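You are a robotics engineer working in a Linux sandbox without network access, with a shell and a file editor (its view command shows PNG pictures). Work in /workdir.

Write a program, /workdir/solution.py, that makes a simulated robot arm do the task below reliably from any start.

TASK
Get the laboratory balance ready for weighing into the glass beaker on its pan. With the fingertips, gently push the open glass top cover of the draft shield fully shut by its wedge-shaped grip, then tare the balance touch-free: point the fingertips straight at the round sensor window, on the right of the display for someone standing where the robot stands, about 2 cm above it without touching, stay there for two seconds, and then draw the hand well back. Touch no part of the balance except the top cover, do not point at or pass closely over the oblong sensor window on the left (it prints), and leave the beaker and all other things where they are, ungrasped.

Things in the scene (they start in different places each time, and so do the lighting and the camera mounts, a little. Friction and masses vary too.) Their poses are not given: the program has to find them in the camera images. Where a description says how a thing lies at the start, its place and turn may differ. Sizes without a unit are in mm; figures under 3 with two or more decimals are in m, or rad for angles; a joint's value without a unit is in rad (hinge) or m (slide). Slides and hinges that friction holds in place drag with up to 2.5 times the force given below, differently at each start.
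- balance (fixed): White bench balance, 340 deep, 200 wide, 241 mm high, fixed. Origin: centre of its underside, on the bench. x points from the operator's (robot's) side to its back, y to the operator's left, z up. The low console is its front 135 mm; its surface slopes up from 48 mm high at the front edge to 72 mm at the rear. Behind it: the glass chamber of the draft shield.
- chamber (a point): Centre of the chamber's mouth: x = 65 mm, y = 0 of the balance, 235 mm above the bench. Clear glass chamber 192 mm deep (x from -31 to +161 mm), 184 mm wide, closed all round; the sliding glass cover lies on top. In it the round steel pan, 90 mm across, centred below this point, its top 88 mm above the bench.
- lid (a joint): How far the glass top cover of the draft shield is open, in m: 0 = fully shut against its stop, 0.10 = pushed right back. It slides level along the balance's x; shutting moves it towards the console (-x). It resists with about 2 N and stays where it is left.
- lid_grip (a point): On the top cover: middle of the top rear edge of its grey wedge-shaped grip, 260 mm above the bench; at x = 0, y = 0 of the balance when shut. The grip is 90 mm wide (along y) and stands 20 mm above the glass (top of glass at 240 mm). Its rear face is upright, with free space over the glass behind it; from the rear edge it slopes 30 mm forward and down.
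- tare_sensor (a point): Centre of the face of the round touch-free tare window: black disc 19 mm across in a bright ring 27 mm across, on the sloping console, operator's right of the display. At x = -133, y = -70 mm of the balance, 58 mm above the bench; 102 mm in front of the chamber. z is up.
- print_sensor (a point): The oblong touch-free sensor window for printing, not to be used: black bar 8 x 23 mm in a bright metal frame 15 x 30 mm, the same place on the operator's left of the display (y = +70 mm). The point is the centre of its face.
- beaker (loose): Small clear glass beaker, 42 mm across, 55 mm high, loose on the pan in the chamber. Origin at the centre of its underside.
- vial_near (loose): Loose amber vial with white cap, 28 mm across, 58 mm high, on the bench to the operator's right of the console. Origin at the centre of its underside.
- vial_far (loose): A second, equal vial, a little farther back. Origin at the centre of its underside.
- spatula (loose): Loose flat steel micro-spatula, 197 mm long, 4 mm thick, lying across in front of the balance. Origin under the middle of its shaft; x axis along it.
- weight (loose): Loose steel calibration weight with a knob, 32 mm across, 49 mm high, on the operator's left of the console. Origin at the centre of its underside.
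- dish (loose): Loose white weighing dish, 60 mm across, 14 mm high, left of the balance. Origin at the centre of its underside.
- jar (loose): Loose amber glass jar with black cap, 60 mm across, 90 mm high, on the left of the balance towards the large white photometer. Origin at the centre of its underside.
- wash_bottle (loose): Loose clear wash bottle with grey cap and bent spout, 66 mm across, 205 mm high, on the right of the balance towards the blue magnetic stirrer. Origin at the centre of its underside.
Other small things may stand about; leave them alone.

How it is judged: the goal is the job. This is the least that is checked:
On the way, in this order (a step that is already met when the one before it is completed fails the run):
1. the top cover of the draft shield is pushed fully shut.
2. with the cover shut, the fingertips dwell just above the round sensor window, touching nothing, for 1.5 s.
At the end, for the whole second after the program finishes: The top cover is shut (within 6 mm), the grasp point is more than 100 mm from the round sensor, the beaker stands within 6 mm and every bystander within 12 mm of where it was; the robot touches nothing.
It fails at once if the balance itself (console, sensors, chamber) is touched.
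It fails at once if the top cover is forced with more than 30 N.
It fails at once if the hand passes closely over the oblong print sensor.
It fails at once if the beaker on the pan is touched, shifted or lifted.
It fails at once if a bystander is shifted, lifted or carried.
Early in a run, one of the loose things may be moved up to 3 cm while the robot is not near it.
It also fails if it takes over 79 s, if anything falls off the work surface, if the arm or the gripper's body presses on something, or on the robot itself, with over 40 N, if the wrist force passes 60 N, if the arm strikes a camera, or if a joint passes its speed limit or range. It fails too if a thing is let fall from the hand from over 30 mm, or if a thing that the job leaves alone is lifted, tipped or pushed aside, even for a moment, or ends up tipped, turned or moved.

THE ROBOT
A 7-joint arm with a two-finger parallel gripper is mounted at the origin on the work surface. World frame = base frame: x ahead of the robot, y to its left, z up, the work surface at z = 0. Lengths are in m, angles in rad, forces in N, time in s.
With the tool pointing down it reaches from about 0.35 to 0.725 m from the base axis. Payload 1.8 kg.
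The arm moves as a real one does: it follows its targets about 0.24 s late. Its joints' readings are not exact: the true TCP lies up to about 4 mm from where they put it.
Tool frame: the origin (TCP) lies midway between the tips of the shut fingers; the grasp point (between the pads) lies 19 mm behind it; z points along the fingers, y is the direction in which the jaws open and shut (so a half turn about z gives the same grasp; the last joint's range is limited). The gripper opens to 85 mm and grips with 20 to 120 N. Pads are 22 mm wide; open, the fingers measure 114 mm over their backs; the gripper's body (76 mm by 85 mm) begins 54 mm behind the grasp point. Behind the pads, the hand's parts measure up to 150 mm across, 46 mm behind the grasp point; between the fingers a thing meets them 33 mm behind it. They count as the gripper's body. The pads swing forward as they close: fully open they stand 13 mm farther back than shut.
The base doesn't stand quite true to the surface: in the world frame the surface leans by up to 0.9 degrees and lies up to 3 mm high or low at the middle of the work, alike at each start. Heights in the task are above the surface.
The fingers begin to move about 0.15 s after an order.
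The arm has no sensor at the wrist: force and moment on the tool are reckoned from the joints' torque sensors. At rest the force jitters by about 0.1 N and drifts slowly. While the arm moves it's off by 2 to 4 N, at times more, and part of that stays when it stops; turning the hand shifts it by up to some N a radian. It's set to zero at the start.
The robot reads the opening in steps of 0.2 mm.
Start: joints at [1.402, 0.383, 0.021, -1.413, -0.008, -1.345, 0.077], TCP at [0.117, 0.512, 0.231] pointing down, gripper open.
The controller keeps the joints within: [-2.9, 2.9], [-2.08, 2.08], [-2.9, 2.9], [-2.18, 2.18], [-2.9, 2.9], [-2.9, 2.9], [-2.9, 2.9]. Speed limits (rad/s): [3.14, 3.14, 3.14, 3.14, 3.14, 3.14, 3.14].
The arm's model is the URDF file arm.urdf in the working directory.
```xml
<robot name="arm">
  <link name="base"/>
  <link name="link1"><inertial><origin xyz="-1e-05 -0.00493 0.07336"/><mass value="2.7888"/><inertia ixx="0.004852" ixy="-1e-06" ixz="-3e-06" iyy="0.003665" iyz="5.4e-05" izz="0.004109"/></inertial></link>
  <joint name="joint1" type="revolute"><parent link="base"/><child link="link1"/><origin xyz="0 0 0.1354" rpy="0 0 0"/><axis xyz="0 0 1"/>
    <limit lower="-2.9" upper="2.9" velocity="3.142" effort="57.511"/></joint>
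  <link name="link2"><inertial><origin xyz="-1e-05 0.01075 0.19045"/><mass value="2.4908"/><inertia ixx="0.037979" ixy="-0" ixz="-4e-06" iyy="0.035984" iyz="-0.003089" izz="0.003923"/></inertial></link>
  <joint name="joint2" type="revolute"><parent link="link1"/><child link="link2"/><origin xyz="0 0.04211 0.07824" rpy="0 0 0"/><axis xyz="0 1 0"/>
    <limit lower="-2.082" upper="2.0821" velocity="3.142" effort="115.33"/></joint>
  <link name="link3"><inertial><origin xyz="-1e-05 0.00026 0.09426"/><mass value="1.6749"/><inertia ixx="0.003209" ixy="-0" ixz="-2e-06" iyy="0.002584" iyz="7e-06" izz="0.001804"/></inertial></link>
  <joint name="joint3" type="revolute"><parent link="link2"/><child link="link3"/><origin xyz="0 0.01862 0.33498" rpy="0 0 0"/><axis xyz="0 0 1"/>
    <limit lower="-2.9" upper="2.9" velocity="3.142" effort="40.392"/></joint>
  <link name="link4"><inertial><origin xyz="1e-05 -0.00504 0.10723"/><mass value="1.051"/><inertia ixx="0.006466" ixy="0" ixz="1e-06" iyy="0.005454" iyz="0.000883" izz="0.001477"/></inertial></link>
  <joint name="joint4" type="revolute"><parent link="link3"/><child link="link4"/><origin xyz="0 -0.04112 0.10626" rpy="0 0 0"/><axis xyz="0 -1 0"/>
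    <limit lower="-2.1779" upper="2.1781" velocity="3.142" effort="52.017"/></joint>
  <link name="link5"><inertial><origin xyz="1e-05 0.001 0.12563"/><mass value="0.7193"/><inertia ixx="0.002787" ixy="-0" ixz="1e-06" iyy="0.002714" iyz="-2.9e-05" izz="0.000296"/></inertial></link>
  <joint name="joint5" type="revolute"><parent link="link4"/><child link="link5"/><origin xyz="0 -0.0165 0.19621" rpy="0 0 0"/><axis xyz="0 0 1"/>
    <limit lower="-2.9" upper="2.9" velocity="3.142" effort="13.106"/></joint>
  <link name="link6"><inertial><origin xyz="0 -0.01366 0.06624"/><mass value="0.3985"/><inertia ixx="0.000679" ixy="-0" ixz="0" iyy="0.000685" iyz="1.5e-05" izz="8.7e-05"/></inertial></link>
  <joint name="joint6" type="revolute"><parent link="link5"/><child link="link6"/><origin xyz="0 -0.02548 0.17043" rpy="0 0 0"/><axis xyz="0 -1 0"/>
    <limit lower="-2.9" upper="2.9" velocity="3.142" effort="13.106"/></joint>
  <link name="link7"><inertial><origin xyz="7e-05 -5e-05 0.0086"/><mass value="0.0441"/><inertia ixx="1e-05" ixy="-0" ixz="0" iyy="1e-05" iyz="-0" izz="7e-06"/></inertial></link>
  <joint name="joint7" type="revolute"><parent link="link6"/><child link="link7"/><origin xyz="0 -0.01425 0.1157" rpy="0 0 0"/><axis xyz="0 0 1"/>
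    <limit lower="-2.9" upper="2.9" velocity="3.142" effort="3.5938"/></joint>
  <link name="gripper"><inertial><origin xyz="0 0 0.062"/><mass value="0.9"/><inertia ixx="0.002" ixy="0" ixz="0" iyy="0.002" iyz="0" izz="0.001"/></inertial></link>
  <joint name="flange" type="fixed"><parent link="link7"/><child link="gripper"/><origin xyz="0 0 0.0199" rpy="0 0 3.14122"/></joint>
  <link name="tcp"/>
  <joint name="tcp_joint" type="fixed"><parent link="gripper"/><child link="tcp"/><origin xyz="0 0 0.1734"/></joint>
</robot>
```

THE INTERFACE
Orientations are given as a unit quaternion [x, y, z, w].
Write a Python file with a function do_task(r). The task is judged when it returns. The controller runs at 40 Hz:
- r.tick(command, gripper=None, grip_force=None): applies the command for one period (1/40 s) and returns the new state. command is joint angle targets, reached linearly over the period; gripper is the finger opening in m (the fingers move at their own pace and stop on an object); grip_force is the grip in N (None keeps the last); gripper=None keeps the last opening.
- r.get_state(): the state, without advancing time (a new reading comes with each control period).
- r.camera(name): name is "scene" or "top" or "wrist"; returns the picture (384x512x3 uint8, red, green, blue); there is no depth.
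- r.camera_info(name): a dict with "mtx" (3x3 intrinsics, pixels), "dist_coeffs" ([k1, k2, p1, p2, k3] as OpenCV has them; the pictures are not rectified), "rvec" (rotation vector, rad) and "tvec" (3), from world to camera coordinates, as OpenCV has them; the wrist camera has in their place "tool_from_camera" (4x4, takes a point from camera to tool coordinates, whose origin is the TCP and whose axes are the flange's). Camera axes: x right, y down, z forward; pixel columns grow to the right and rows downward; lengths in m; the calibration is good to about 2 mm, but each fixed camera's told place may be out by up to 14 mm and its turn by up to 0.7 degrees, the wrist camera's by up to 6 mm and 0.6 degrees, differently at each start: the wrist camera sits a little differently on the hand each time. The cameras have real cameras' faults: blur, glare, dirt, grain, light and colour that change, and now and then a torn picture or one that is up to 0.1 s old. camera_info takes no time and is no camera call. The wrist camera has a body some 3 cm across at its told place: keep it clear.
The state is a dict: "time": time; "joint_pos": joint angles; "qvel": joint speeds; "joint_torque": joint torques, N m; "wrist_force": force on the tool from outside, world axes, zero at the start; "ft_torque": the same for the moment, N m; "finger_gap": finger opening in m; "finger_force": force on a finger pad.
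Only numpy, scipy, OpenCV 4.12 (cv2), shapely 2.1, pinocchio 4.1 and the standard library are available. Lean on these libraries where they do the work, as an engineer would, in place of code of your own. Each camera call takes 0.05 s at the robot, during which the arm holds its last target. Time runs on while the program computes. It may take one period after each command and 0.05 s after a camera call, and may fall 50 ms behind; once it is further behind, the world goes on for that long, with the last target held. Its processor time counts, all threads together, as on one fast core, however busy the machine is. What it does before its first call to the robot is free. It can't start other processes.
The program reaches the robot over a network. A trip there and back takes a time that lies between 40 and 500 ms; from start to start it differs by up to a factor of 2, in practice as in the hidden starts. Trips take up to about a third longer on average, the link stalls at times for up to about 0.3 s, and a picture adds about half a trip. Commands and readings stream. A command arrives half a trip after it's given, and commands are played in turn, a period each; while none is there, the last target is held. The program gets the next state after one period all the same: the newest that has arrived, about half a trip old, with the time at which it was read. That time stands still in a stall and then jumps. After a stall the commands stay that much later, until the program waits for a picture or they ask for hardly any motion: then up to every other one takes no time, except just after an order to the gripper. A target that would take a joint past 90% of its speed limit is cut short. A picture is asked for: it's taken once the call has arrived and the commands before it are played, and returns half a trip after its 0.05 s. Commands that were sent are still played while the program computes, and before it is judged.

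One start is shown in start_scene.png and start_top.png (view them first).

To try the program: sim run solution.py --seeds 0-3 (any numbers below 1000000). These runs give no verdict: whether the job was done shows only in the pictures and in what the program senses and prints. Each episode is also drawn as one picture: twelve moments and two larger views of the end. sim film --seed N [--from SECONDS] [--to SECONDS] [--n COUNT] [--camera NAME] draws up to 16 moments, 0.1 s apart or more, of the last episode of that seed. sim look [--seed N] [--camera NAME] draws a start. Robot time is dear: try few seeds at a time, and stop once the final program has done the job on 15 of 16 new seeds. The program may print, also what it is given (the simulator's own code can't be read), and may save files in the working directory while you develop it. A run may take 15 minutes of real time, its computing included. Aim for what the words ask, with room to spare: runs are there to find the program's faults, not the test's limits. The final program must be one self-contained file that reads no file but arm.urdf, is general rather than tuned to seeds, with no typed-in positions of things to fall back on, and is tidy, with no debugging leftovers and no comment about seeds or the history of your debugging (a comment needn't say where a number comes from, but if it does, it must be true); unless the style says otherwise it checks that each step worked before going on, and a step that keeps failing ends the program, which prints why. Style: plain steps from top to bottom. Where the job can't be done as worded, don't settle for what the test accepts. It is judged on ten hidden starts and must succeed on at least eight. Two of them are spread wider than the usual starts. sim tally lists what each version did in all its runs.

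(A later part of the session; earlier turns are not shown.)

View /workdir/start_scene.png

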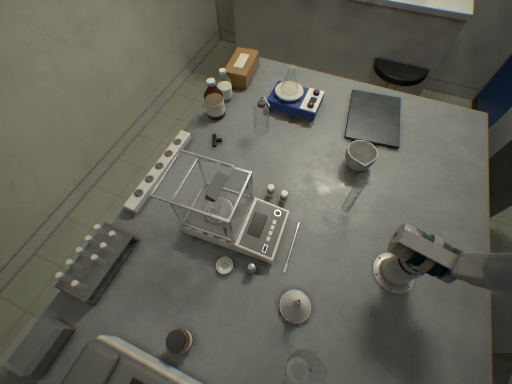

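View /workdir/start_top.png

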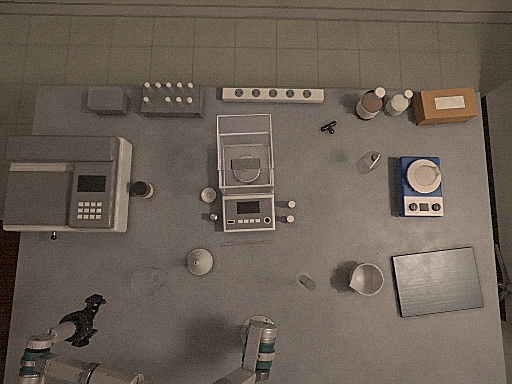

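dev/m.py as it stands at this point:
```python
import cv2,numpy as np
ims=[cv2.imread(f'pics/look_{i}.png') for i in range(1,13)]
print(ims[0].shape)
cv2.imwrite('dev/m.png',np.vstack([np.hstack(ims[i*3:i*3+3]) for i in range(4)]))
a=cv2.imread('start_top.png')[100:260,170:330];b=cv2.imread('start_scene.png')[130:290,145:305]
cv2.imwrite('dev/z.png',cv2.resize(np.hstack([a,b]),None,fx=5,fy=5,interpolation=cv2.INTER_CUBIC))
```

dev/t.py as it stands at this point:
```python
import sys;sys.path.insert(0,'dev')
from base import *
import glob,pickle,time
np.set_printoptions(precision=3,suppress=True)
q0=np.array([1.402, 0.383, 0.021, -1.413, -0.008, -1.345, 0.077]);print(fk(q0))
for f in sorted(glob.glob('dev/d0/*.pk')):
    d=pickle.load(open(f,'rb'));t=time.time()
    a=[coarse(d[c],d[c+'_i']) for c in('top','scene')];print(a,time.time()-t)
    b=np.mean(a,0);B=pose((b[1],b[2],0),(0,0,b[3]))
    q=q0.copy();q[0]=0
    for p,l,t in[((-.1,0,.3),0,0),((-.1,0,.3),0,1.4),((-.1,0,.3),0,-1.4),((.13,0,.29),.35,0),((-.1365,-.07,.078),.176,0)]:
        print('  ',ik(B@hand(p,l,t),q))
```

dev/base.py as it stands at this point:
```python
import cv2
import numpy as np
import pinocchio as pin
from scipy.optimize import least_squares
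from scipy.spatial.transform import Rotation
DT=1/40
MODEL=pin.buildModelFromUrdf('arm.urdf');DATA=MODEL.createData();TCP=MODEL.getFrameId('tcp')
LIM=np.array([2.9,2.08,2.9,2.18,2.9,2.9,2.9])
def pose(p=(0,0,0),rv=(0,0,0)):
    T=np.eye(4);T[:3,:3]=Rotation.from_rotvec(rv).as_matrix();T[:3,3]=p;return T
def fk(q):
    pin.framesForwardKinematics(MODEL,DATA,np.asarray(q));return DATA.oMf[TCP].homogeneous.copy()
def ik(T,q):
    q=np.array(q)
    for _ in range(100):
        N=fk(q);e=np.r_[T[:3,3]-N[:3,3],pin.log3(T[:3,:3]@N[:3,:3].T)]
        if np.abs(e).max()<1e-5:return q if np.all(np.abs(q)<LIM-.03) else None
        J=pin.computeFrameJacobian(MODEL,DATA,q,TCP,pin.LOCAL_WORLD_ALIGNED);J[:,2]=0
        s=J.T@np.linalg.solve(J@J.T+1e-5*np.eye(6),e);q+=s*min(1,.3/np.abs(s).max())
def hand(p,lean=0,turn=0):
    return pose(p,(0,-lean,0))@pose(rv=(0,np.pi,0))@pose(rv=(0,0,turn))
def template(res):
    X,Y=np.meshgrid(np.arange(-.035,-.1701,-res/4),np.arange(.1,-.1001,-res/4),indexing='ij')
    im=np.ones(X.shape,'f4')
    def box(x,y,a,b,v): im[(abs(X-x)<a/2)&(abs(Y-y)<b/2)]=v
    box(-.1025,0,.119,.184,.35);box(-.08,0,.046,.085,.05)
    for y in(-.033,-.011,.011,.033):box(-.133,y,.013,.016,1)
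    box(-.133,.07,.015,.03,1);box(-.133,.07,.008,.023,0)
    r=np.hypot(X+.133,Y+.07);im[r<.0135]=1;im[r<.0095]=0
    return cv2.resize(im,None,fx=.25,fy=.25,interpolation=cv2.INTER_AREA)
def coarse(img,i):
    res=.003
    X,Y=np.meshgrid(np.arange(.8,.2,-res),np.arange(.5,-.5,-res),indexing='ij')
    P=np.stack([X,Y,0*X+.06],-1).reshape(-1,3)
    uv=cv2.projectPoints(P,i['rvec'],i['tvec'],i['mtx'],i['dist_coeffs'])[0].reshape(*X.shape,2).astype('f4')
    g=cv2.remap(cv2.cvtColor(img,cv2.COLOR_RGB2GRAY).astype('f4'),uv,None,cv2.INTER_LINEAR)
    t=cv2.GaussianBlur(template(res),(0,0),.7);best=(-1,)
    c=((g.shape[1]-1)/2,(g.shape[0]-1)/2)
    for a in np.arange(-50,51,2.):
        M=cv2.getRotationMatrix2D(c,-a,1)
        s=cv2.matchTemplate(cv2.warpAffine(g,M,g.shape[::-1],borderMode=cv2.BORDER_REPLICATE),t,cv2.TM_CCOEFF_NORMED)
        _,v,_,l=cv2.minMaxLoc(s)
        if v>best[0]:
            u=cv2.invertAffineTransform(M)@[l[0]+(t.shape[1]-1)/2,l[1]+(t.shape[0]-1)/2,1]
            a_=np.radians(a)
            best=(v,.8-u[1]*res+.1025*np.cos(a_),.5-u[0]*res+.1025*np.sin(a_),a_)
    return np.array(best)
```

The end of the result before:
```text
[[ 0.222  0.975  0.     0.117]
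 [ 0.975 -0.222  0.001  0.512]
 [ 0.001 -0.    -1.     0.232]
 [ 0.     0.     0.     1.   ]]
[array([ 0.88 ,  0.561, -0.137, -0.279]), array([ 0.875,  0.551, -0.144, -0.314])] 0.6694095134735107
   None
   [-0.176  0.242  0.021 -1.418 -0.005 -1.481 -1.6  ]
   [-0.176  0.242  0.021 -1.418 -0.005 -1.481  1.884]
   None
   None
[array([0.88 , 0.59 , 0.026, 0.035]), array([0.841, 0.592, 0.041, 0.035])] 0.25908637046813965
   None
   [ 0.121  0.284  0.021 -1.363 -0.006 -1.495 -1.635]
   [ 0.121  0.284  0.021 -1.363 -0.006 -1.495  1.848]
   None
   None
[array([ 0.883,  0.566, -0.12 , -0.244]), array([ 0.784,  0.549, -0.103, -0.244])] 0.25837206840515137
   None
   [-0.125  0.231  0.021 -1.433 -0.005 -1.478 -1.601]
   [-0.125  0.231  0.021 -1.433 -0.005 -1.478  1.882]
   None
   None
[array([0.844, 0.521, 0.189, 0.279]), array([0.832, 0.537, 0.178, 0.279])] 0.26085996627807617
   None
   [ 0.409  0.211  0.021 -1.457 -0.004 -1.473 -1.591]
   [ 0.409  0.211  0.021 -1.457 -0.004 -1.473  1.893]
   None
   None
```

```bash
cd /workdir; sed -i 's/@pose(rv=(0,np.pi,0))@/@pose(rv=(np.pi,0,0))@/' dev/base.py; cat dev/base.py > dev/r1.py; cat >> dev/r1.py <<'E'
import pickle,time
def do_task(r):
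    np.set_printoptions(precision=4,suppress=True)
    log=[];shots=[]
    s=r.get_state();q=s['joint_pos'].copy();print(q)
    def tick(x,g=None):
        s=r.tick(x,g);log.append((x.copy(),s));return s
    def go(T,dur,g=None):
        nonlocal q
        q1=ik(T,q)
        for u in np.linspace(0,1,int(dur/DT)):
            tick(q+(q1-q)*(10*u**3-15*u**4+6*u**5),g)
        q=q1
    def shot():
        for _ in range(28):tick(q)
        im=r.camera('wrist');s=r.get_state();shots.append((im,s,q.copy()));print(s['joint_pos']-q,s['wrist_force'],s['finger_gap'])
    fixed={c:(r.camera(c),r.camera_info(c)) for c in('top','scene')}
    a=[coarse(*v) for v in fixed.values()];b=np.mean(a,0);print(a)
    B=pose((b[1],b[2],0),(0,0,b[3]))
    T=fk(q);T[2,3]=.34;go(T,1.2)
    go(B@hand((-.115,0,.31),0,-2.0),3);shot()
    go(B@hand((-.115,0,.31),0,0),2);shot()
    go(B@hand((-.115,0,.31),0,2.0),2);shot()
    go(B@hand((-.15,-.07,.20),.176,2.0),2,0);shot()
    go(B@hand((-.115,0,.31),0,2.0),1.5)
    go(B@hand((.13,0,.31),.35,0),2.5);shot()
    go(B@hand((.05,0,.31),.35,0),1.5);shot()
    pickle.dump(dict(B=B,fixed=fixed,shots=shots,log=log,info=r.camera_info('wrist')),open(f'dev/d1/{b[1]:.3f}_{b[2]:.3f}.pk','wb'))
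E
sim run dev/r1.py --seeds 0-1
cat > dev/m.py <<E
import cv2,numpy as np,pickle,glob
rows=[]
for f in sorted(glob.glob('dev/d1/*.pk')):
    s=[x[0][...,::-1] for x in pickle.load(open(f,'rb'))['shots']]
    rows+=[np.hstack(s[:3]),np.hstack(s[3:6])]
cv2.imwrite('dev/m.png',np.vstack(rows))
E
python dev/m.py
```

View /workdir/dev/m.png

```text
seed 0: ran (23.45 s, 0.82 s of it while the program computed)
  peaks (forces smoothed over 0.04 s; joint_speed as a share of its limit): {'wrist_N': 0.88, 'joint_speed': 0.6}
  printed:
    [ 1.4053  0.3833  0.0258 -1.4138  0.0034 -1.3422  0.0824]
    [array([ 0.8795,  0.5609, -0.1371, -0.2793]), array([ 0.8751,  0.5514, -0.1439, -0.3142])]
    [ 0.0002 -0.     -0.0002  0.     -0.0001 -0.0001 -0.0005] [-2.6637  0.7536 -0.551 ] 0.085405
    [ 0.      0.      0.0003  0.     -0.0001  0.0002  0.0011] [ 3.0657 -6.0403  0.4604] 0.085405
    [-0.0002 -0.      0.0002  0.      0.0002  0.0002 -0.0001] [-6.0754 -8.7189 -2.04  ] 0.085405
    [ 0.      0.      0.0001  0.      0.     -0.      0.    ] [-5.4638 -8.0379  0.1409] 0.0
    [-0.0004 -0.      0.0002 -0.      0.0002 -0.0001 -0.0008] [ 3.3412 -6.3725  0.6978] 0.0
    [-0.  0. -0.  0. -0.  0. -0.] [ 3.9048 -5.068   1.6437] 0.0
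seed 1: ran (22.99 s, 0.33 s of it while the program computed)
  peaks (forces smoothed over 0.04 s; joint_speed as a share of its limit): {'wrist_N': 0.89, 'joint_speed': 0.6}
  printed:
    [ 1.4053  0.3833  0.0258 -1.4138  0.0034 -1.3422  0.0823]
    [array([0.8435, 0.5213, 0.1892, 0.2793]), array([0.8318, 0.537 , 0.1781, 0.2793])]
    [ 0.0002  0.     -0.0002  0.     -0.0001 -0.0001 -0.0005] [1.4667 4.4353 1.6195] 0.085405
    [-0.      0.      0.0002 -0.     -0.     -0.      0.001 ] [-2.5872  0.5673  1.5872] 0.085405
    [ 0.0001 -0.      0.0002 -0.      0.0002 -0.     -0.    ] [-2.5151  6.8088  0.0239] 0.085405
    [ 0.     -0.      0.0001  0.     -0.      0.      0.    ] [-3.5219  7.5704  0.5922] 0.0
    [-0.0001 -0.      0.0005 -0.      0.0003 -0.0001 -0.0008] [-5.0727 -1.0386 -0.93  ] 0.0
    [ 0.      0.     -0.0001  0.     -0.     -0.     -0.    ] [-2.8885 -1.368  -0.3908] 0.0
seed 0 drawn, picture: /workdir/pics/film_6_0.png
seed 1 drawn, picture: /workdir/pics/film_6_1.png
2 run
```

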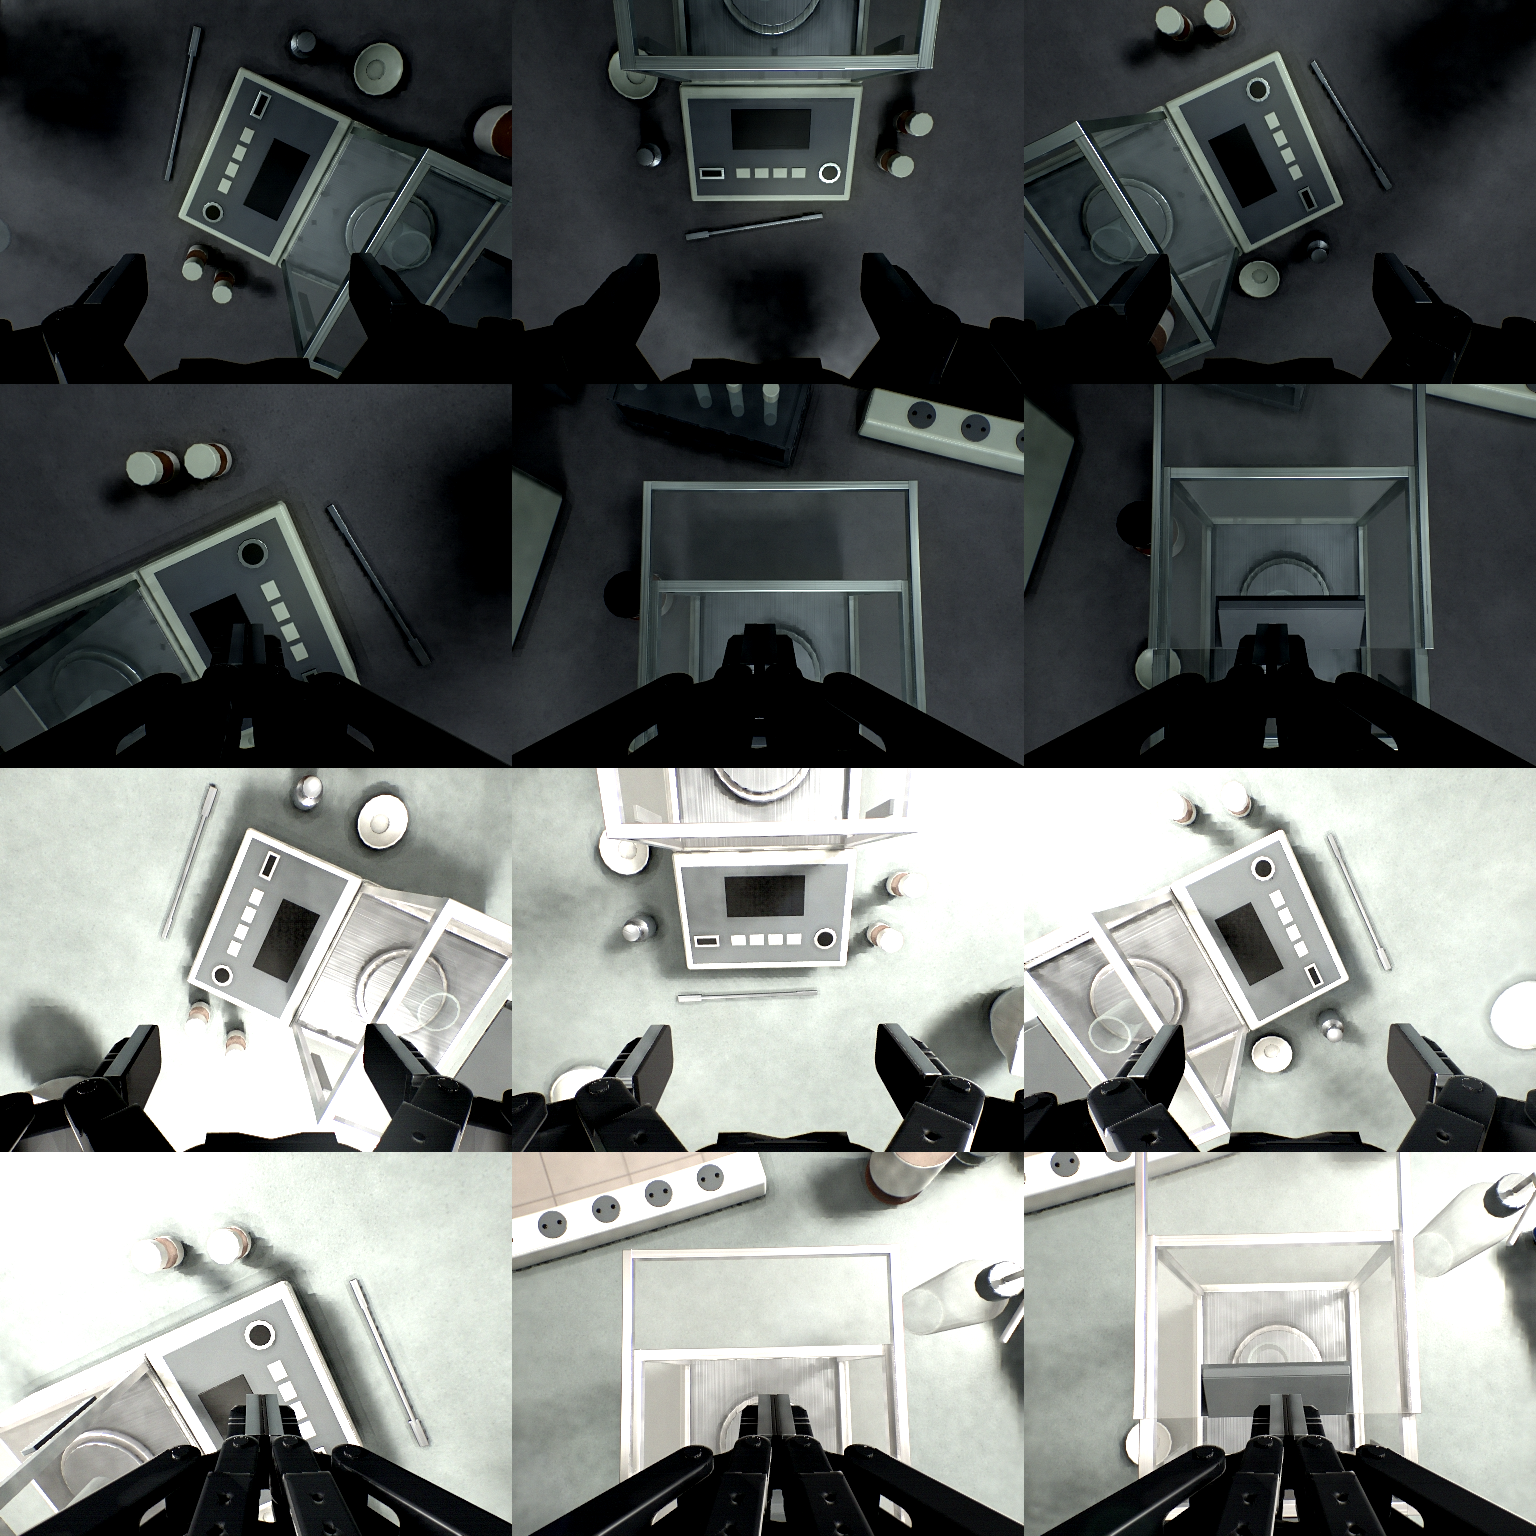

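```bash
cd /workdir; cat > dev/t.py <<'E'
import sys;sys.path.insert(0,'dev')
from base import *
import glob,pickle,time
np.set_printoptions(precision=4,suppress=True)
def info(T,i):
    W=np.linalg.inv(T@i['tool_from_camera']);return dict(i,rvec=cv2.Rodrigues(W[:3,:3])[0].ravel(),tvec=W[:3,3])
res=.00025;out=[]
for f in sorted(glob.glob('dev/d1/*.pk')):
    d=pickle.load(open(f,'rb'))
    for k in range(3):
        im,s,q=d['shots'][k];i=info(fk(s['joint_pos']),d['info']);b=coarse(im,i);print(b)
        B=pose((b[1],b[2],0),(0,0,b[3]))
        def rect(X,Y):
            P=np.stack([X,Y,.0485+(X+.17)*24/135],-1).reshape(-1,3)@B[:3,:3].T+B[:3,3]
            uv=cv2.projectPoints(P,i['rvec'],i['tvec'],i['mtx'],i['dist_coeffs'])[0].reshape(*X.shape,2).astype('f4')
            return cv2.remap(cv2.cvtColor(im,cv2.COLOR_RGB2GRAY).astype('f4'),uv,None,cv2.INTER_CUBIC)
        X,Y=np.meshgrid(-.02-res*np.arange(660),.115-res*np.arange(920),indexing='ij')
        g=rect(X,Y);t=cv2.GaussianBlur(template(res),(0,0),3)
        M=np.array([[1,0,60],[0,1,60]],'f4')
        c,M=cv2.findTransformECC(t[8:-8,8:-8],g,M+np.array([[0,0,8],[0,0,8]],'f4'),cv2.MOTION_EUCLIDEAN,(3,100,1e-6),None,5);print(c)
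        M[:,2]-=M[:,:2]@[68,68]
        w=cv2.warpAffine(g,M,g.shape[::-1],flags=cv2.WARP_INVERSE_MAP|cv2.INTER_CUBIC)
        lo,hi=np.percentile(w[80:580,80:840],[2,98]);out.append((w-lo)/(hi-lo))
        w=cv2.GaussianBlur(out[-1],(0,0),1.5)
        from scipy.signal import find_peaks
        def ed(p,o):
            gq=np.abs(np.gradient(p));pk=find_peaks(gq,height=.015,distance=6)[0];return np.round(o-pk*.25,1)
        print(' row disp',ed(w[200:280].mean(0),115));print(' row keys',ed(w[445:455].mean(0),115))
        print(' col disp/key',ed(w[:,400:430].mean(1),-20));print(' col ring',ed(w[:,735:745].mean(1),-20));print(' col obl',ed(w[:,160:200].mean(1),-20))
cv2.imwrite('dev/m.png',np.clip(np.hstack([np.mean(out[:3],0),np.mean(out[3:],0)])*255,0,255).astype('u1'))
E
python dev/t.py
```

View /workdir/dev/m.png

```text
[ 1.      0.206  -0.2447 -0.8378]
Traceback (most recent call last):
  File "/workdir/dev/t.py", line 20, in <module>
    c,M=cv2.findTransformECC(t[8:-8,8:-8],g,M+np.array([[0,0,8],[0,0,8]],'f4'),cv2.MOTION_EUCLIDEAN,(3,100,1e-6),None,5);print(c)
        ~~~~~~~~~~~~~~~~~~~~^^^^^^^^^^^^^^^^^^^^^^^^^^^^^^^^^^^^^^^^^^^^^^^^^^^^^^^^^^^^^^^^^^^^^^^^^^^^^^^^^^^^^^^^^^^^
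cv2.error: OpenCV(4.12.0) /io/opencv/modules/video/src/ecc.cpp:574: error: (-7:Iterations do not converge) NaN encountered. in function 'findTransformECC'
```

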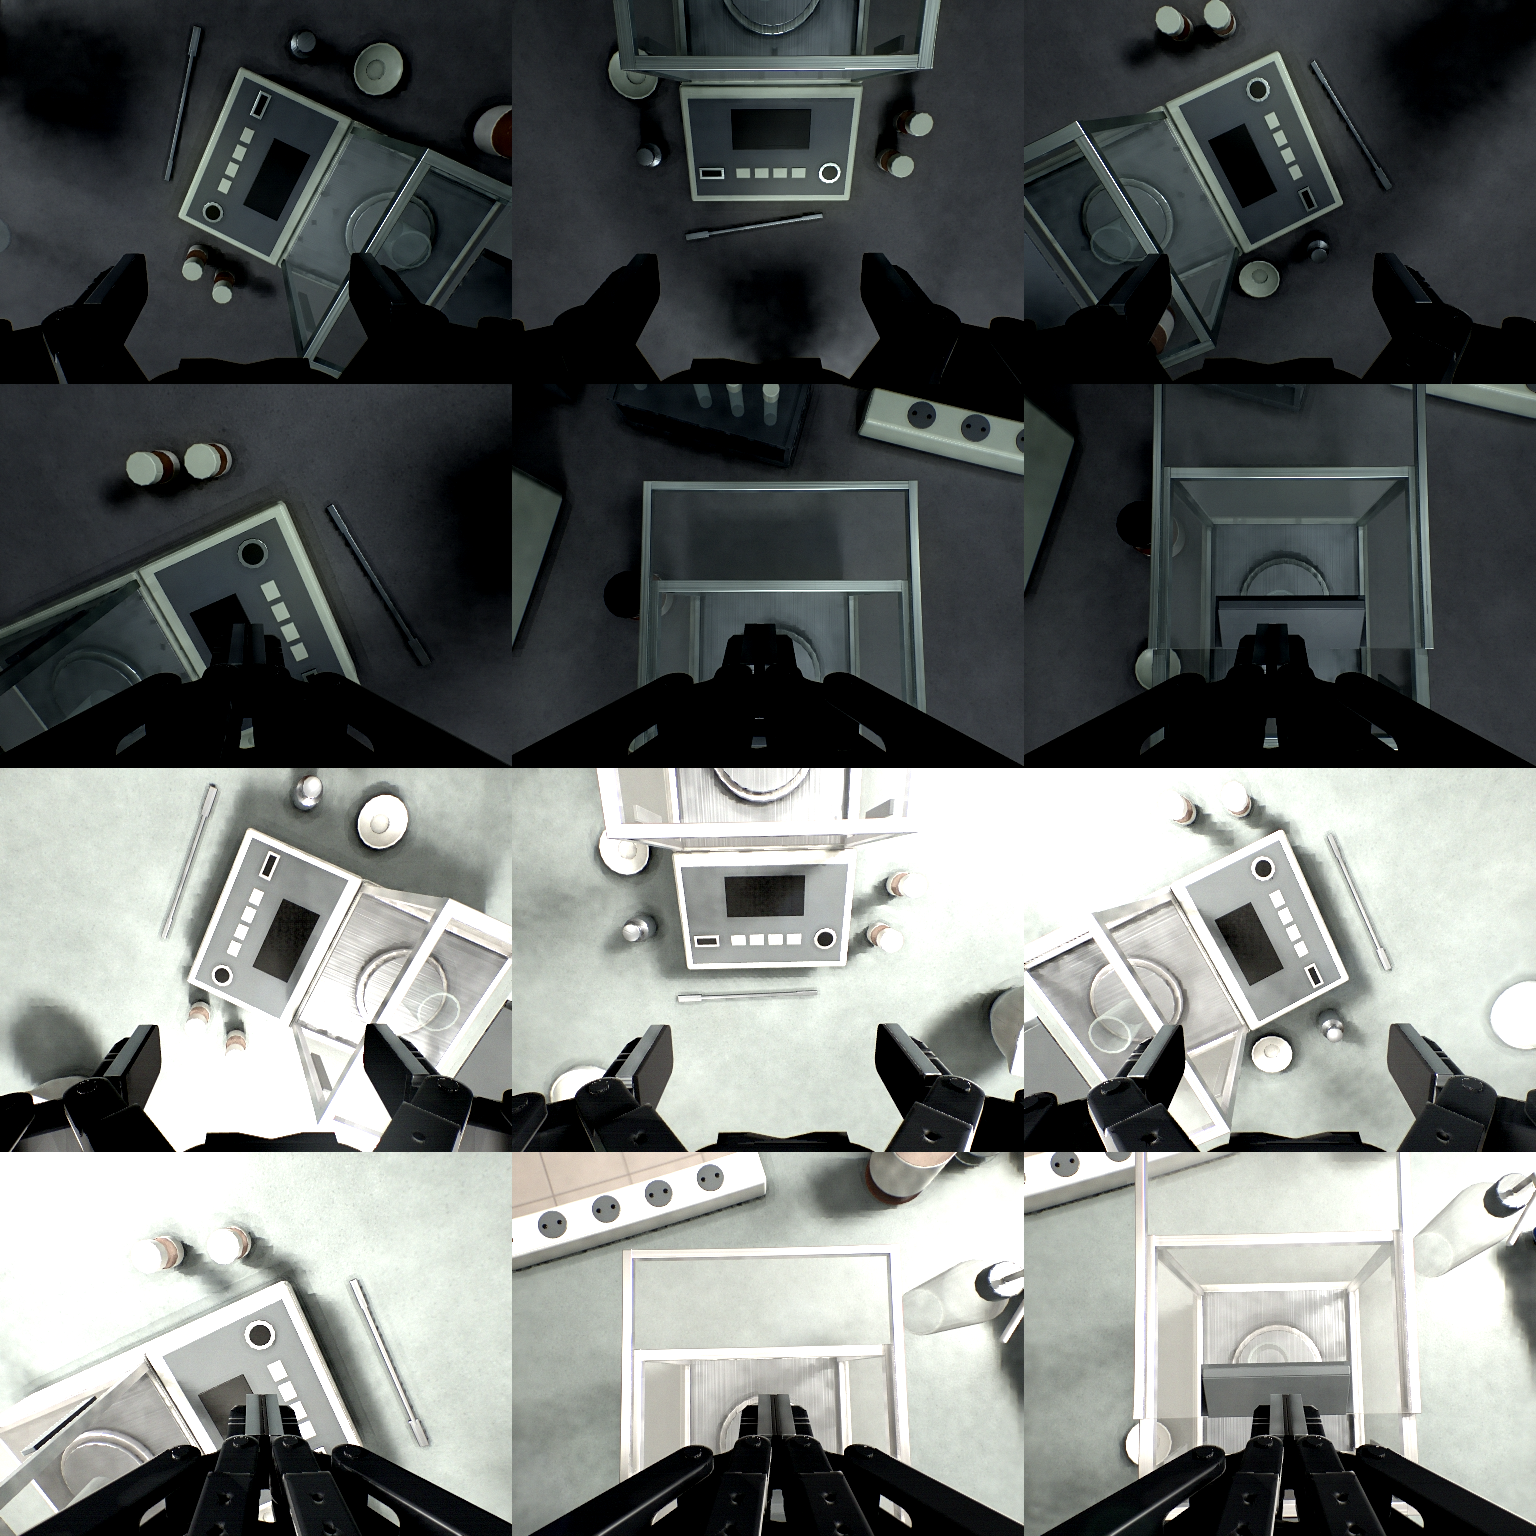

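```bash
cd /workdir; sed -i "s/^    t=cv2.GaussianBlur(template(res),(0,0),.7)/    g+=np.random.default_rng(0).normal(0,2,g.shape).astype('f4')\n&/" dev/base.py; python dev/t.py
```

View /workdir/dev/m.png

```text
[0.8558 0.5329 0.1707 0.2793]
0.8921637518191753
 row disp [  99.2   97.    90.8   44.5  -44.8  -90.8  -97.5 -114. ]
 row keys [ 106.8   99.5   97.5   90.8   85.2   82.2   59.    56.    41.2   25.
   19.2    2.8   -3.2  -19.5  -23.5  -25.2  -42.   -56.2  -58.2  -62.
  -81.   -84.   -91.   -97.5 -113.8]
 col disp/key [ -26.   -28.8  -30.2  -32.2  -35.5  -46.5  -57.5 -102.8 -126.2 -138.5
 -161.8 -167.8 -170.8 -184. ]
 col ring [ -26.   -28.5  -30.8  -33.   -36.   -46.8 -119.5 -121.5 -123.2 -141.5
 -145.5 -162.  -168.  -171.  -184.2]
 col obl [ -25.8  -29.2  -31.   -33.   -35.   -46.5 -123.5 -125.2 -128.2 -136.2
 -138.  -139.5 -141.2 -161.8 -167.5 -170.5 -183.8]
[0.7254 0.5304 0.1793 0.2793]
0.8555580533958599
 row disp [  98.5   91.    44.5  -44.5  -90.8  -98.  -114.2]
 row keys [  98.5   91.5   85.5   83.    59.5   56.5   55.    41.5   25.2   19.2
    3.    -2.8  -19.2  -25.2  -41.2  -56.2  -57.8  -61.2  -63.   -80.5
  -83.5  -85.8  -90.5  -98.  -114.2]
 col disp/key [ -27.2  -29.2  -31.2  -34.2  -45.8  -57.  -103.2 -126.  -138.8 -161.5
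 -166.8 -169.5 -182. ]
 col ring [ -25.8  -27.8  -31.5  -35.   -46.   -47.5 -120.2 -123.8 -140.2 -141.8
 -143.5 -145.8 -162.  -167.  -169.2 -182.5]
 col obl [ -28.   -31.5  -33.5  -45.8 -123.8 -125.5 -128.2 -137.  -139.8 -161.8
 -167.2 -169.2 -181.8]
[0.8458 0.5399 0.1789 0.2793]
0.8804831279760449
 row disp [ 98.   91.   45.  -44.2 -90.8 -97.  -99. ]
 row keys [  98.    91.2   85.8   83.2   59.8   56.8   55.2   41.8   25.2   19.8
    3.    -2.8  -19.   -24.8  -41.5  -57.8  -61.   -62.5  -80.   -83.2
  -84.8  -90.8  -98.8 -114.2]
 col disp/key [ -28.5  -30.2  -33.2  -35.5  -46.5  -57.5 -103.  -126.2 -138.8 -162.
 -167.8 -170.8 -182.8]
 col ring [ -26.   -28.8  -30.5  -33.2  -35.8  -46.8 -119.8 -123.2 -124.8 -141.8
 -145.2 -147.2 -162.  -167.8 -170.8 -183. ]
 col obl [ -28.   -30.8  -33.   -35.   -46.5 -125.2 -128.2 -136.5 -139.5 -161.8
 -168.2 -170.8 -182.8]
[ 0.8374  0.5622 -0.1437 -0.2793]
0.8367960143874142
 row disp [ 100.2   97.8   91.8   45.   -44.   -90.  -114.2]
 row keys [ 100.2   98.5   91.5   87.8   86.2   83.    60.    56.2   42.    25.
   20.2    2.5   -2.5  -19.5  -23.2  -24.8  -42.2  -56.   -57.8  -61.8
  -80.8  -84.8  -90.5  -99.  -112. ]
 col disp/key [ -26.   -27.5  -29.8  -32.   -33.5  -46.8  -57.5 -103.2 -123.8 -125.2
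 -138.5 -162.  -171.  -184. ]
 col ring [ -25.8  -27.2  -29.2  -31.8  -33.5  -46.5 -119.2 -123.5 -139.5 -141.2
 -145.2 -162.  -171.  -173.  -177.5 -184. ]
 col obl [ -26.   -27.5  -30.5  -32.   -33.5  -47.  -123.2 -125.2 -128.5 -136.2
 -139.2 -162.  -170.8 -183.8]
[ 0.7771  0.5572 -0.1392 -0.2793]
0.8553751142806191
 row disp [113.8  99.2  91.5  45.  -44.  -90.2 -98.8]
 row keys [ 113.8   99.    91.8   86.2   83.5   82.    62.2   60.5   57.    42.5
   24.5   19.8    2.8   -2.   -20.   -24.8  -41.8  -57.2  -61.2  -63.5
  -78.5  -80.   -83.8  -90.8  -99.  -104. ]
 col disp/key [ -24.8  -26.5  -29.2  -31.5  -46.2  -57.  -103.2 -124.8 -138.5 -161.2
 -169.2 -182.8]
 col ring [ -25.   -26.8  -29.   -30.8  -33.   -46.  -118.8 -123.5 -139.8 -141.8
 -145.5 -159.8 -161.5 -169.  -183. ]
 col obl [ -24.8  -26.8  -29.2  -31.5  -46.  -125.2 -128.8 -134.2 -136.5 -139.8
 -161.2 -169.5 -182.8]
[ 0.8208  0.5646 -0.1351 -0.2793]
0.8350883105404336
 row disp [  98.2   91.5   45.5  -43.5  -89.8  -99.5 -114.2]
 row keys [  98.    91.2   86.5   83.5   81.5   60.5   56.8   55.2   42.5   25.2
   20.5    2.8   -2.   -19.5  -24.   -41.8  -57.   -61.   -62.8  -79.5
  -83.8  -90.   -99.5 -114.2]
 col disp/key [ -25.8  -27.2  -29.8  -31.8  -33.2  -46.8  -57.5 -103.5 -125.5 -138.8
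 -162.  -170.8 -184. ]
 col ring [ -25.5  -27.   -29.2  -31.5  -33.2  -46.8 -119.  -123.2 -125.  -139.8
 -141.5 -145.2 -161.8 -170.8 -177.2 -184. ]
 col obl [ -26.   -27.5  -31.5  -33.5  -47.  -123.2 -125.2 -128.8 -134.5 -136.5
 -139.5 -141.5 -162.  -170.8 -184. ]
```

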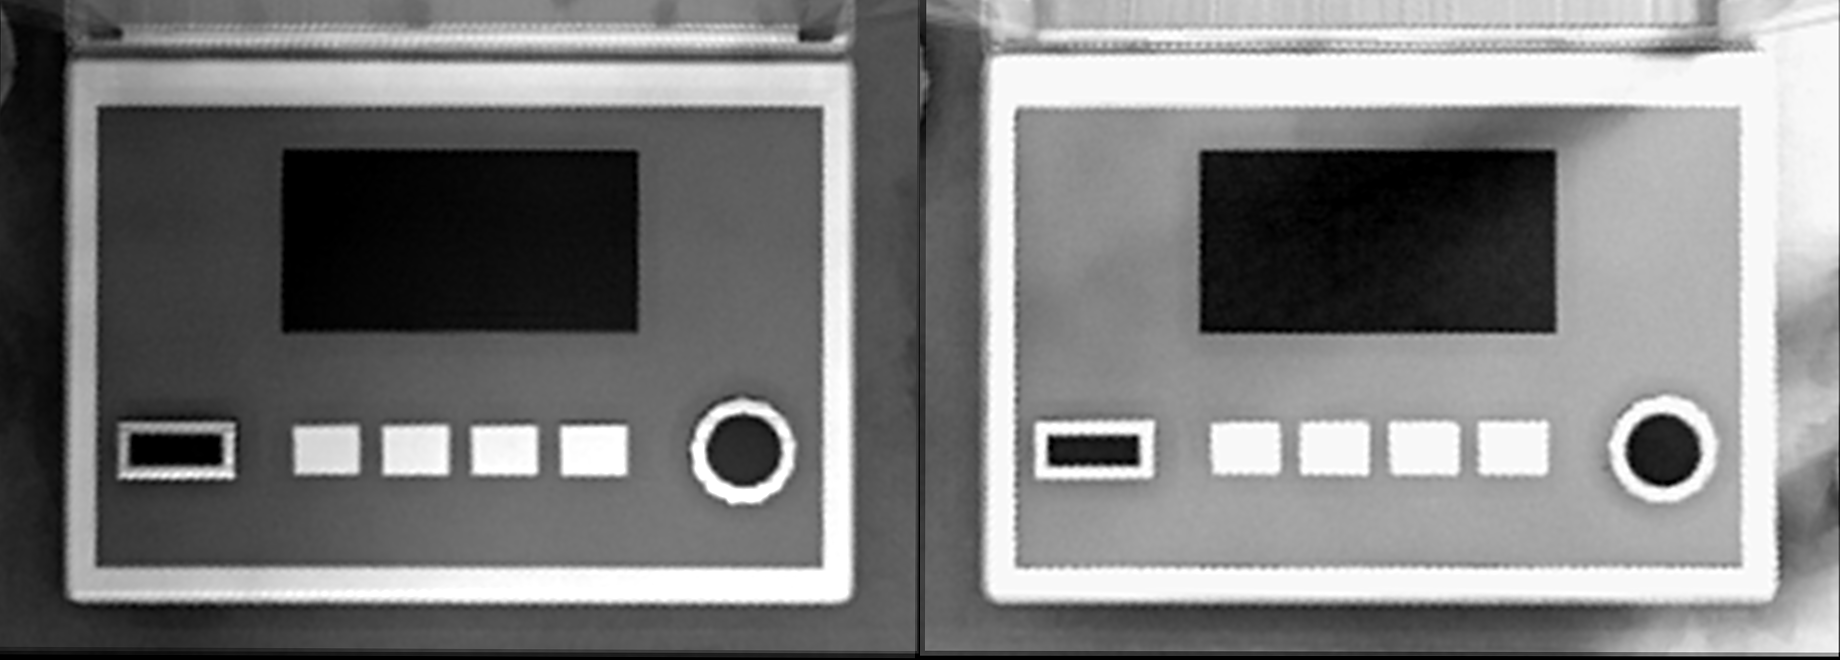

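```bash
cd /workdir; cat > solution.py <<'E'
"""Shut the top cover of a laboratory balance, then tare it touch-free.

The balance is found roughly with the two fixed cameras and then exactly with
the wrist camera, by the pattern on its console. All moves after that are
given in the balance's frame. Units: m, rad, N, s.
"""
import cv2
import numpy as np
import pinocchio as pin
from scipy.ndimage import gaussian_filter1d, map_coordinates
from scipy.optimize import least_squares
from scipy.spatial.transform import Rotation

# The balance, in its own frame.
SLOPE = 0.024 / 0.135                       # rise of the console along x
SENSOR = np.array([-0.133, -0.070, 0.058])  # centre of the round window
SENSOR_RADIUS, RING_RADIUS = 0.0095, 0.0135
GRIP_TOP = 0.260
MAX_OPENING = 0.100
# Rectangles on the console: centre x, centre y, size along x, size along y.
CONSOLE = (-0.1025, 0.0, 0.135, 0.200)
PANEL = (-0.1049, 0.0, 0.1146, 0.1808)
DISPLAY = (-0.0812, 0.0, 0.0453, 0.0884)
KEYS = [(-0.133, y, 0.0124, 0.0164) for y in (-0.033, -0.011, 0.011, 0.033)]
PRINT_FRAME = (-0.133, 0.070, 0.015, 0.030)
PRINT_WINDOW = (-0.133, 0.070, 0.008, 0.023)

# The robot.
PERIOD = 1 / 40
JOINT_LIMITS = np.array([2.9, 2.08, 2.9, 2.18, 2.9, 2.9, 2.9])
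PAD_HALF_WIDTH = 0.011

# The plan.
TRAVEL_HEIGHT = 0.31    # of the fingertips: 5 cm above the cover's grip
PUSH_HEIGHT = 0.253     # of the fingertips: halfway up the grip's rear face
PUSH_LEAN = 0.35        # the hand points away from the robot, for reach
STOP_FORCE = 5.0        # rise over the sliding force that marks the cover's stop
BUMP_FORCE = 12.0       # change of force that ends a guarded move
SIDE_TURN = 2.0         # turn of the hand that has its camera clear of the chamber
HOVER = 0.020
DWELL = 2.5
TRIES = 3


class Failure(Exception):
    """A step that could not be done."""


# ---------------------------------------------------------------- geometry

def pose(position=(0, 0, 0), rotvec=(0, 0, 0)):
    result = np.eye(4)
    result[:3, :3] = Rotation.from_rotvec(rotvec).as_matrix()
    result[:3, 3] = position
    return result


def transform(frame, points):
    return points @ frame[:3, :3].T + frame[:3, 3]


def hand(position, lean=0.0, turn=0.0):
    """Tool pose pointing down, leant towards +x and turned about the fingers."""
    return (pose(position, (0, -lean, 0)) @ pose(rotvec=(np.pi, 0, 0))
            @ pose(rotvec=(0, 0, turn)))


# --------------------------------------------------------------------- arm

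class Arm:
    def __init__(self, robot):
        self.model = pin.buildModelFromUrdf("arm.urdf")
        self.data = self.model.createData()
        self.tcp = self.model.getFrameId("tcp")
        self.robot = robot
        self.state = robot.get_state()
        self.target = np.array(self.state["joint_pos"])

    def forward(self, joints):
        pin.framesForwardKinematics(self.model, self.data, joints)
        return self.data.oMf[self.tcp].homogeneous.copy()

    def tool(self):
        """The measured pose of the tool."""
        return self.forward(np.array(self.state["joint_pos"]))

    def solve(self, goal):
        """Joints near the present ones that reach a tool pose, or None."""
        joints = self.target.copy()
        for _ in range(100):
            now = self.forward(joints)
            error = np.r_[goal[:3, 3] - now[:3, 3],
                          pin.log3(goal[:3, :3] @ now[:3, :3].T)]
            if np.abs(error).max() < 1e-6:
                return joints if np.all(np.abs(joints) < JOINT_LIMITS - 0.02) else None
            jacobian = pin.computeFrameJacobian(self.model, self.data, joints,
                                                self.tcp, pin.LOCAL_WORLD_ALIGNED)
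            jacobian[:, 2] = 0  # joint 3 stays put, which keeps the elbow up
            step = jacobian.T @ np.linalg.solve(jacobian @ jacobian.T + 1e-5 * np.eye(6), error)
            joints += step * min(1.0, 0.3 / np.abs(step).max())
        return None

    def joints_for(self, goal):
        joints = self.solve(goal)
        if joints is None:
            raise Failure(f"the arm cannot reach {goal[:3, 3].round(3)}")
        return joints

    def tick(self, joints=None, gripper=None):
        if joints is not None:
            self.target = joints
        self.state = self.robot.tick(self.target, gripper)

    def wait(self, seconds):
        """Hold still by the robot's clock; returns the mean force on the tool."""
        end, forces = self.state["time"] + seconds, []
        while self.state["time"] < end:
            self.tick()
            forces.append(self.state["wrist_force"])
        return np.mean(forces, axis=0)

    def settle(self):
        """Wait until the arm has caught up with its target."""
        end = self.state["time"] + 3.0
        while np.abs(self.state["joint_pos"] - self.target).max() > 0.002:
            if self.state["time"] > end:
                raise Failure("the arm does not arrive at its target")
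            self.tick()

    def swing(self, goal):
        """Move in joint space; for the free space above everything."""
        start, end = self.target, self.joints_for(goal)
        seconds = max(1.0, np.max(np.abs(end - start) / ([0.6] * 6 + [1.1])))
        for share in ramp(seconds):
            self.tick(start + share * (end - start))

    def line(self, goal, speed, guarded=False):
        """Move along a straight line. If guarded, stop and return False at a bump."""
        start = self.forward(self.target)
        shift = goal[:3, 3] - start[:3, 3]
        turn = pin.log3(start[:3, :3].T @ goal[:3, :3])
        seconds = max(0.5, np.linalg.norm(shift) / speed, np.linalg.norm(turn) / 1.0)
        rest = self.wait(0.2) if guarded else None
        for share in ramp(seconds):
            self.tick(self.joints_for(pose(share * shift) @ start @ pose(rotvec=share * turn)))
            if guarded and np.linalg.norm(self.state["wrist_force"] - rest) > BUMP_FORCE:
                self.tick(np.array(self.state["joint_pos"]))
                return False
        return True


def ramp(seconds):
    """Shares of a move from 0 to 1, one a period, starting and ending gently."""
    u = np.linspace(0, 1, int(seconds / PERIOD) + 2)[1:]
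    return 3 * u**2 - 2 * u**3


# ------------------------------------------------------------------ vision

class View:
    """A grey picture, with the lens and the place it was taken from."""

    def __init__(self, picture, info, tool=None):
        self.grey = cv2.cvtColor(picture, cv2.COLOR_RGB2GRAY).astype(np.float32)
        self.lens = np.array(info["mtx"]), np.array(info["dist_coeffs"])
        if tool is None:
            self.camera = np.linalg.inv(pose(np.ravel(info["tvec"]), np.ravel(info["rvec"])))
        else:
            self.camera = tool @ info["tool_from_camera"]

    def project(self, points, frame):
        """Pixels of points given in a frame whose pose in the world is `frame`."""
        seen = transform(np.linalg.inv(self.camera) @ frame, points)
        return cv2.projectPoints(seen, np.zeros(3), np.zeros(3), *self.lens)[0][:, 0]


def console_template(cell):
    """The console from above (+x up, +y left), `cell` metres to a pixel."""
    cx, cy, depth, width = CONSOLE
    rows, columns = 4 * round(depth / cell), 4 * round(width / cell)
    x, y = np.meshgrid(cx - (np.arange(rows) - (rows - 1) / 2) * cell / 4,
                       cy - (np.arange(columns) - (columns - 1) / 2) * cell / 4, indexing="ij")
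    image = np.ones(x.shape, np.float32)
    for (bx, by, dx, dy), shade in [(PANEL, 0.35), (DISPLAY, 0.05), (PRINT_FRAME, 1),
                                    (PRINT_WINDOW, 0), *[(key, 1) for key in KEYS]]:
        image[(abs(x - bx) < dx / 2) & (abs(y - by) < dy / 2)] = shade
    radius = np.hypot(x - SENSOR[0], y - SENSOR[1])
    image[radius < RING_RADIUS] = 1
    image[radius < SENSOR_RADIUS] = 0
    image = cv2.resize(image, None, fx=0.25, fy=0.25, interpolation=cv2.INTER_AREA)
    return cv2.GaussianBlur(image, (0, 0), 0.7)


def match_console(view, centre, half_size, yaws, cell):
    """Search a square of the bench for the console; returns (score, balance pose)."""
    steps = np.arange(half_size, -half_size, -cell)
    x, y = np.meshgrid(centre[0] + steps, centre[1] + steps, indexing="ij")
    height = SENSOR[2] + SLOPE * (CONSOLE[0] - SENSOR[0])
    pixels = view.project(np.c_[x.ravel(), y.ravel(), np.full(x.size, height)], np.eye(4))
    plan = cv2.remap(view.grey, pixels.reshape(*x.shape, 2).astype(np.float32), None,
                     cv2.INTER_LINEAR)
    template = console_template(cell)
    middle = (len(steps) - 1) / 2
    # Correlation is undefined on perfectly even areas, so a little grain is added.
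    grain = np.random.default_rng(0).normal(0, 2, plan.shape).astype(np.float32)
    best = (-1.0, None)
    for yaw in yaws:
        turn = cv2.getRotationMatrix2D((middle, middle), -np.degrees(yaw), 1)
        scores = cv2.matchTemplate(cv2.warpAffine(plan, turn, plan.shape) + grain, template,
                                   cv2.TM_CCOEFF_NORMED)
        _, score, _, corner = cv2.minMaxLoc(scores)
        if score > best[0]:
            spot = corner + (np.array(template.shape[::-1]) - 1) / 2
            column, row = cv2.invertAffineTransform(turn) @ np.r_[spot, 1]
            console = pose((x[0, 0] - row * cell, y[0, 0] - column * cell, 0), (0, 0, yaw))
            best = (score, console @ pose((-CONSOLE[0], 0, 0)))
    return best


def console_edges():
    """Points on the console's edges, and each moved 1 mm towards the bright side."""
    rows = []
    for (x, y, dx, dy), outward, sunk in [(PANEL, 1, 0.002), (DISPLAY, 1, 0.0015),
                                          (PRINT_WINDOW, 1, 0),
                                          *[(key, -1, 0.001) for key in KEYS]]:
        for side in (-1, 1):
            for along in np.linspace(-1, 1, int(dy / 0.004) + 1) * (dy / 2 - 0.003):
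                rows.append((x + side * dx / 2, y + along, side * outward, 0, sunk))
            for along in np.linspace(-1, 1, int(dx / 0.004) + 1) * (dx / 2 - 0.003):
                rows.append((x + along, y + side * dy / 2, 0, side * outward, sunk))
    for angle in np.linspace(0, 2 * np.pi, 20, endpoint=False):
        normal = np.array([np.cos(angle), np.sin(angle)])
        rows.append((*(SENSOR[:2] + SENSOR_RADIUS * normal), *normal, 0))
    x, y, nx, ny, sunk = np.array(rows).T
    points = np.c_[x, y, SENSOR[2] + SLOPE * (x - SENSOR[0]) - sunk]
    return points, points + 0.001 * np.c_[nx, ny, SLOPE * nx]


EDGES, BESIDE_EDGES = console_edges()


def find_edges(view, frame, reach):
    """Pixels and normals of the steepest rise in brightness near each console edge."""
    pixels = view.project(EDGES, frame)
    normals = view.project(BESIDE_EDGES, frame) - pixels
    normals /= np.linalg.norm(normals, axis=1, keepdims=True)
    offsets = np.arange(-reach - 2, reach + 2.01, 0.1)
    samples = pixels[:, None] + offsets[:, None] * normals[:, None]
    profiles = map_coordinates(view.grey, [samples[..., 1], samples[..., 0]], order=1)
    rise = gaussian_filter1d(profiles, 7, order=1)
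    rise[:, abs(offsets) > reach] = -np.inf
    return pixels + offsets[rise.argmax(axis=1), None] * normals, normals


def edge_misses(view, frame, edges):
    pixels, normals = edges
    return np.sum((view.project(EDGES, frame) - pixels) * normals, axis=1)


def trace_console(view, guess):
    """The console's edges in a wrist view, or None if they are not seen clearly."""
    yaw = np.arctan2(guess[1, 0], guess[0, 0])
    _, frame = match_console(view, transform(guess, np.array([CONSOLE[0], 0, 0])), 0.17,
                             yaw + np.radians(np.arange(-5, 5.1)), 0.002)
    for reach in (5, 3, 2):
        edges = find_edges(view, frame, reach)
        fit = least_squares(lambda p: edge_misses(view, frame @ pose(p[:3], p[3:]), edges),
                            np.zeros(6), loss="soft_l1", f_scale=0.5, max_nfev=15)
        frame = frame @ pose(fit.x[:3], fit.x[3:])
    return edges if np.mean(abs(fit.fun) < 0.8) > 0.7 else None


def fit_balance(sightings, guess):
    """Balance pose from (view, edges) pairs, allowing for the camera's mount error.

    The unknowns are the balance's pose, the mount error, and how far bright
    areas spread in the pictures. Returns the pose and the median miss in pixels.
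    """
    expected = np.array([0.05, 0.05, 0.003, 0.01, 0.01, 0.2,
                         0.003, 0.003, 0.003, 0.006, 0.006, 0.006, 0.5])

    def misses(p):
        balance, mount = guess @ pose(p[:3], p[3:6]), pose(p[6:9], p[9:12])
        return np.concatenate([
            edge_misses(view, view.camera @ mount @ np.linalg.inv(view.camera) @ balance, edges)
            - p[12] for view, edges in sightings])

    def cost(p):
        miss = misses(p)
        return np.r_[miss / (1 + miss**2) ** 0.25 / 2, p / expected]

    p = least_squares(cost, np.zeros(13), x_scale=expected).x
    fit_balance.p = p
    return guess @ pose(p[:3], p[3:6]), np.median(abs(misses(p)))


# ------------------------------------------------------------------- steps

def locate_roughly(robot):
    """Pose of the balance from the fixed cameras, good to about 2 cm."""
    yaws = np.radians(np.arange(-60, 61, 3))
    for _ in range(TRIES):
        found = [match_console(View(robot.camera(name), robot.camera_info(name)),
                               (0.5, 0.0), 0.5, yaws, 0.004) for name in ("top", "scene")]
        score, balance = max(found, key=lambda match: match[0])
        print("rough", [(round(s, 2), b[:2, 3].round(3)) for s, b in found])
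        if score > 0.6:
            return balance
    raise Failure("the fixed cameras do not show the balance's console")


def sight_console(arm, guess):
    """A wrist view with the console's edges in it, or None."""
    arm.settle()
    arm.wait(0.3)
    for _ in range(TRIES):
        picture = arm.robot.camera("wrist")
        arm.tick()
        view = View(picture, arm.robot.camera_info("wrist"), arm.tool())
        edges = trace_console(view, guess)
        if edges is not None:
            return view, edges
    return None


def locate_exactly(arm, guess):
    """Pose of the balance from wrist views with the hand turned several ways."""
    arm.line(pose((0, 0, 0.11)) @ arm.forward(arm.target), 0.12)
    sightings = []
    for turns in [(SIDE_TURN, -SIDE_TURN, 0), (-1.4, 1.4, 0.6)]:
        for turn in turns:
            arm.swing(guess @ hand((-0.115, 0, TRAVEL_HEIGHT), turn=turn))
            sighting = sight_console(arm, guess)
            if sighting is not None:
                sightings.append(sighting)
        if len(sightings) >= 3:
            balance, miss = fit_balance(sightings, guess)
            print("exact", len(sightings), balance[:3, 3].round(4), miss, fit_balance.p.round(4))
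            if miss < 0.8:
                return balance
    raise Failure("the wrist camera does not show the console clearly")
E
cat > dev/t.py <<'E'
import sys;sys.path.insert(0,'.')
from solution import *
import glob,pickle,time
np.set_printoptions(precision=4,suppress=True,linewidth=150)
class R:
    def get_state(s):return {'joint_pos':np.zeros(7)}
arm=Arm(R())
for f in sorted(glob.glob('dev/d1/*.pk')):
    d=pickle.load(open(f,'rb'));S=[]
    for c,(im,i) in d['fixed'].items():
        t=time.time();s,B=match_console(View(im,i),(.5,0),.5,np.radians(np.arange(-60,61,3)),.004);print(c,s,B[:3,3],time.time()-t)
    for k in range(3):
        im,s,q=d['shots'][k];v=View(im,d['info'],arm.forward(s['joint_pos']))
        t=time.time();e=trace_console(v,B);print(e is not None,time.time()-t);S.append((v,e))
    t=time.time();b,m=fit_balance(S,B);print(b,m,fit_balance.p,time.time()-t)
E
python dev/t.py
```

```text
top 0.8506703972816467 [0.5217 0.1854 0.    ] 0.33606481552124023
scene 0.8638013005256653 [0.5364 0.1769 0.    ] 0.13751888275146484
True 0.0956268310546875
True 0.07279539108276367
True 0.07023239135742188
[[ 0.9603 -0.2788  0.005   0.5333]
 [ 0.2788  0.9603 -0.0002  0.1758]
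 [-0.0047  0.0015  1.      0.0002]
 [ 0.      0.      0.      1.    ]] 0.0974831394631149 [-0.0033 -0.0002  0.0002  0.0015  0.0047  0.0208 -0.0028  0.0019  0.0003 -0.0038 -0.0038 -0.0003 -0.0089] 0.09567427635192871
top 0.8981429934501648 [ 0.5586 -0.1426  0.    ] 0.08028841018676758
scene 0.8745284676551819 [ 0.5498 -0.1439  0.    ] 0.08373475074768066
True 0.08467769622802734
True 0.06949400901794434
True 0.07272052764892578
[[ 0.962   0.2731  0.0042  0.5611]
 [-0.2731  0.962  -0.0002 -0.1382]
 [-0.0041 -0.001   1.      0.0006]
 [ 0.      0.      0.      1.    ]] 0.19824845107073436 [ 0.009   0.009   0.0006 -0.0011  0.0041  0.0376  0.0005  0.0026  0.0002 -0.0043 -0.001  -0.0005  0.1387] 0.16622257232666016
```

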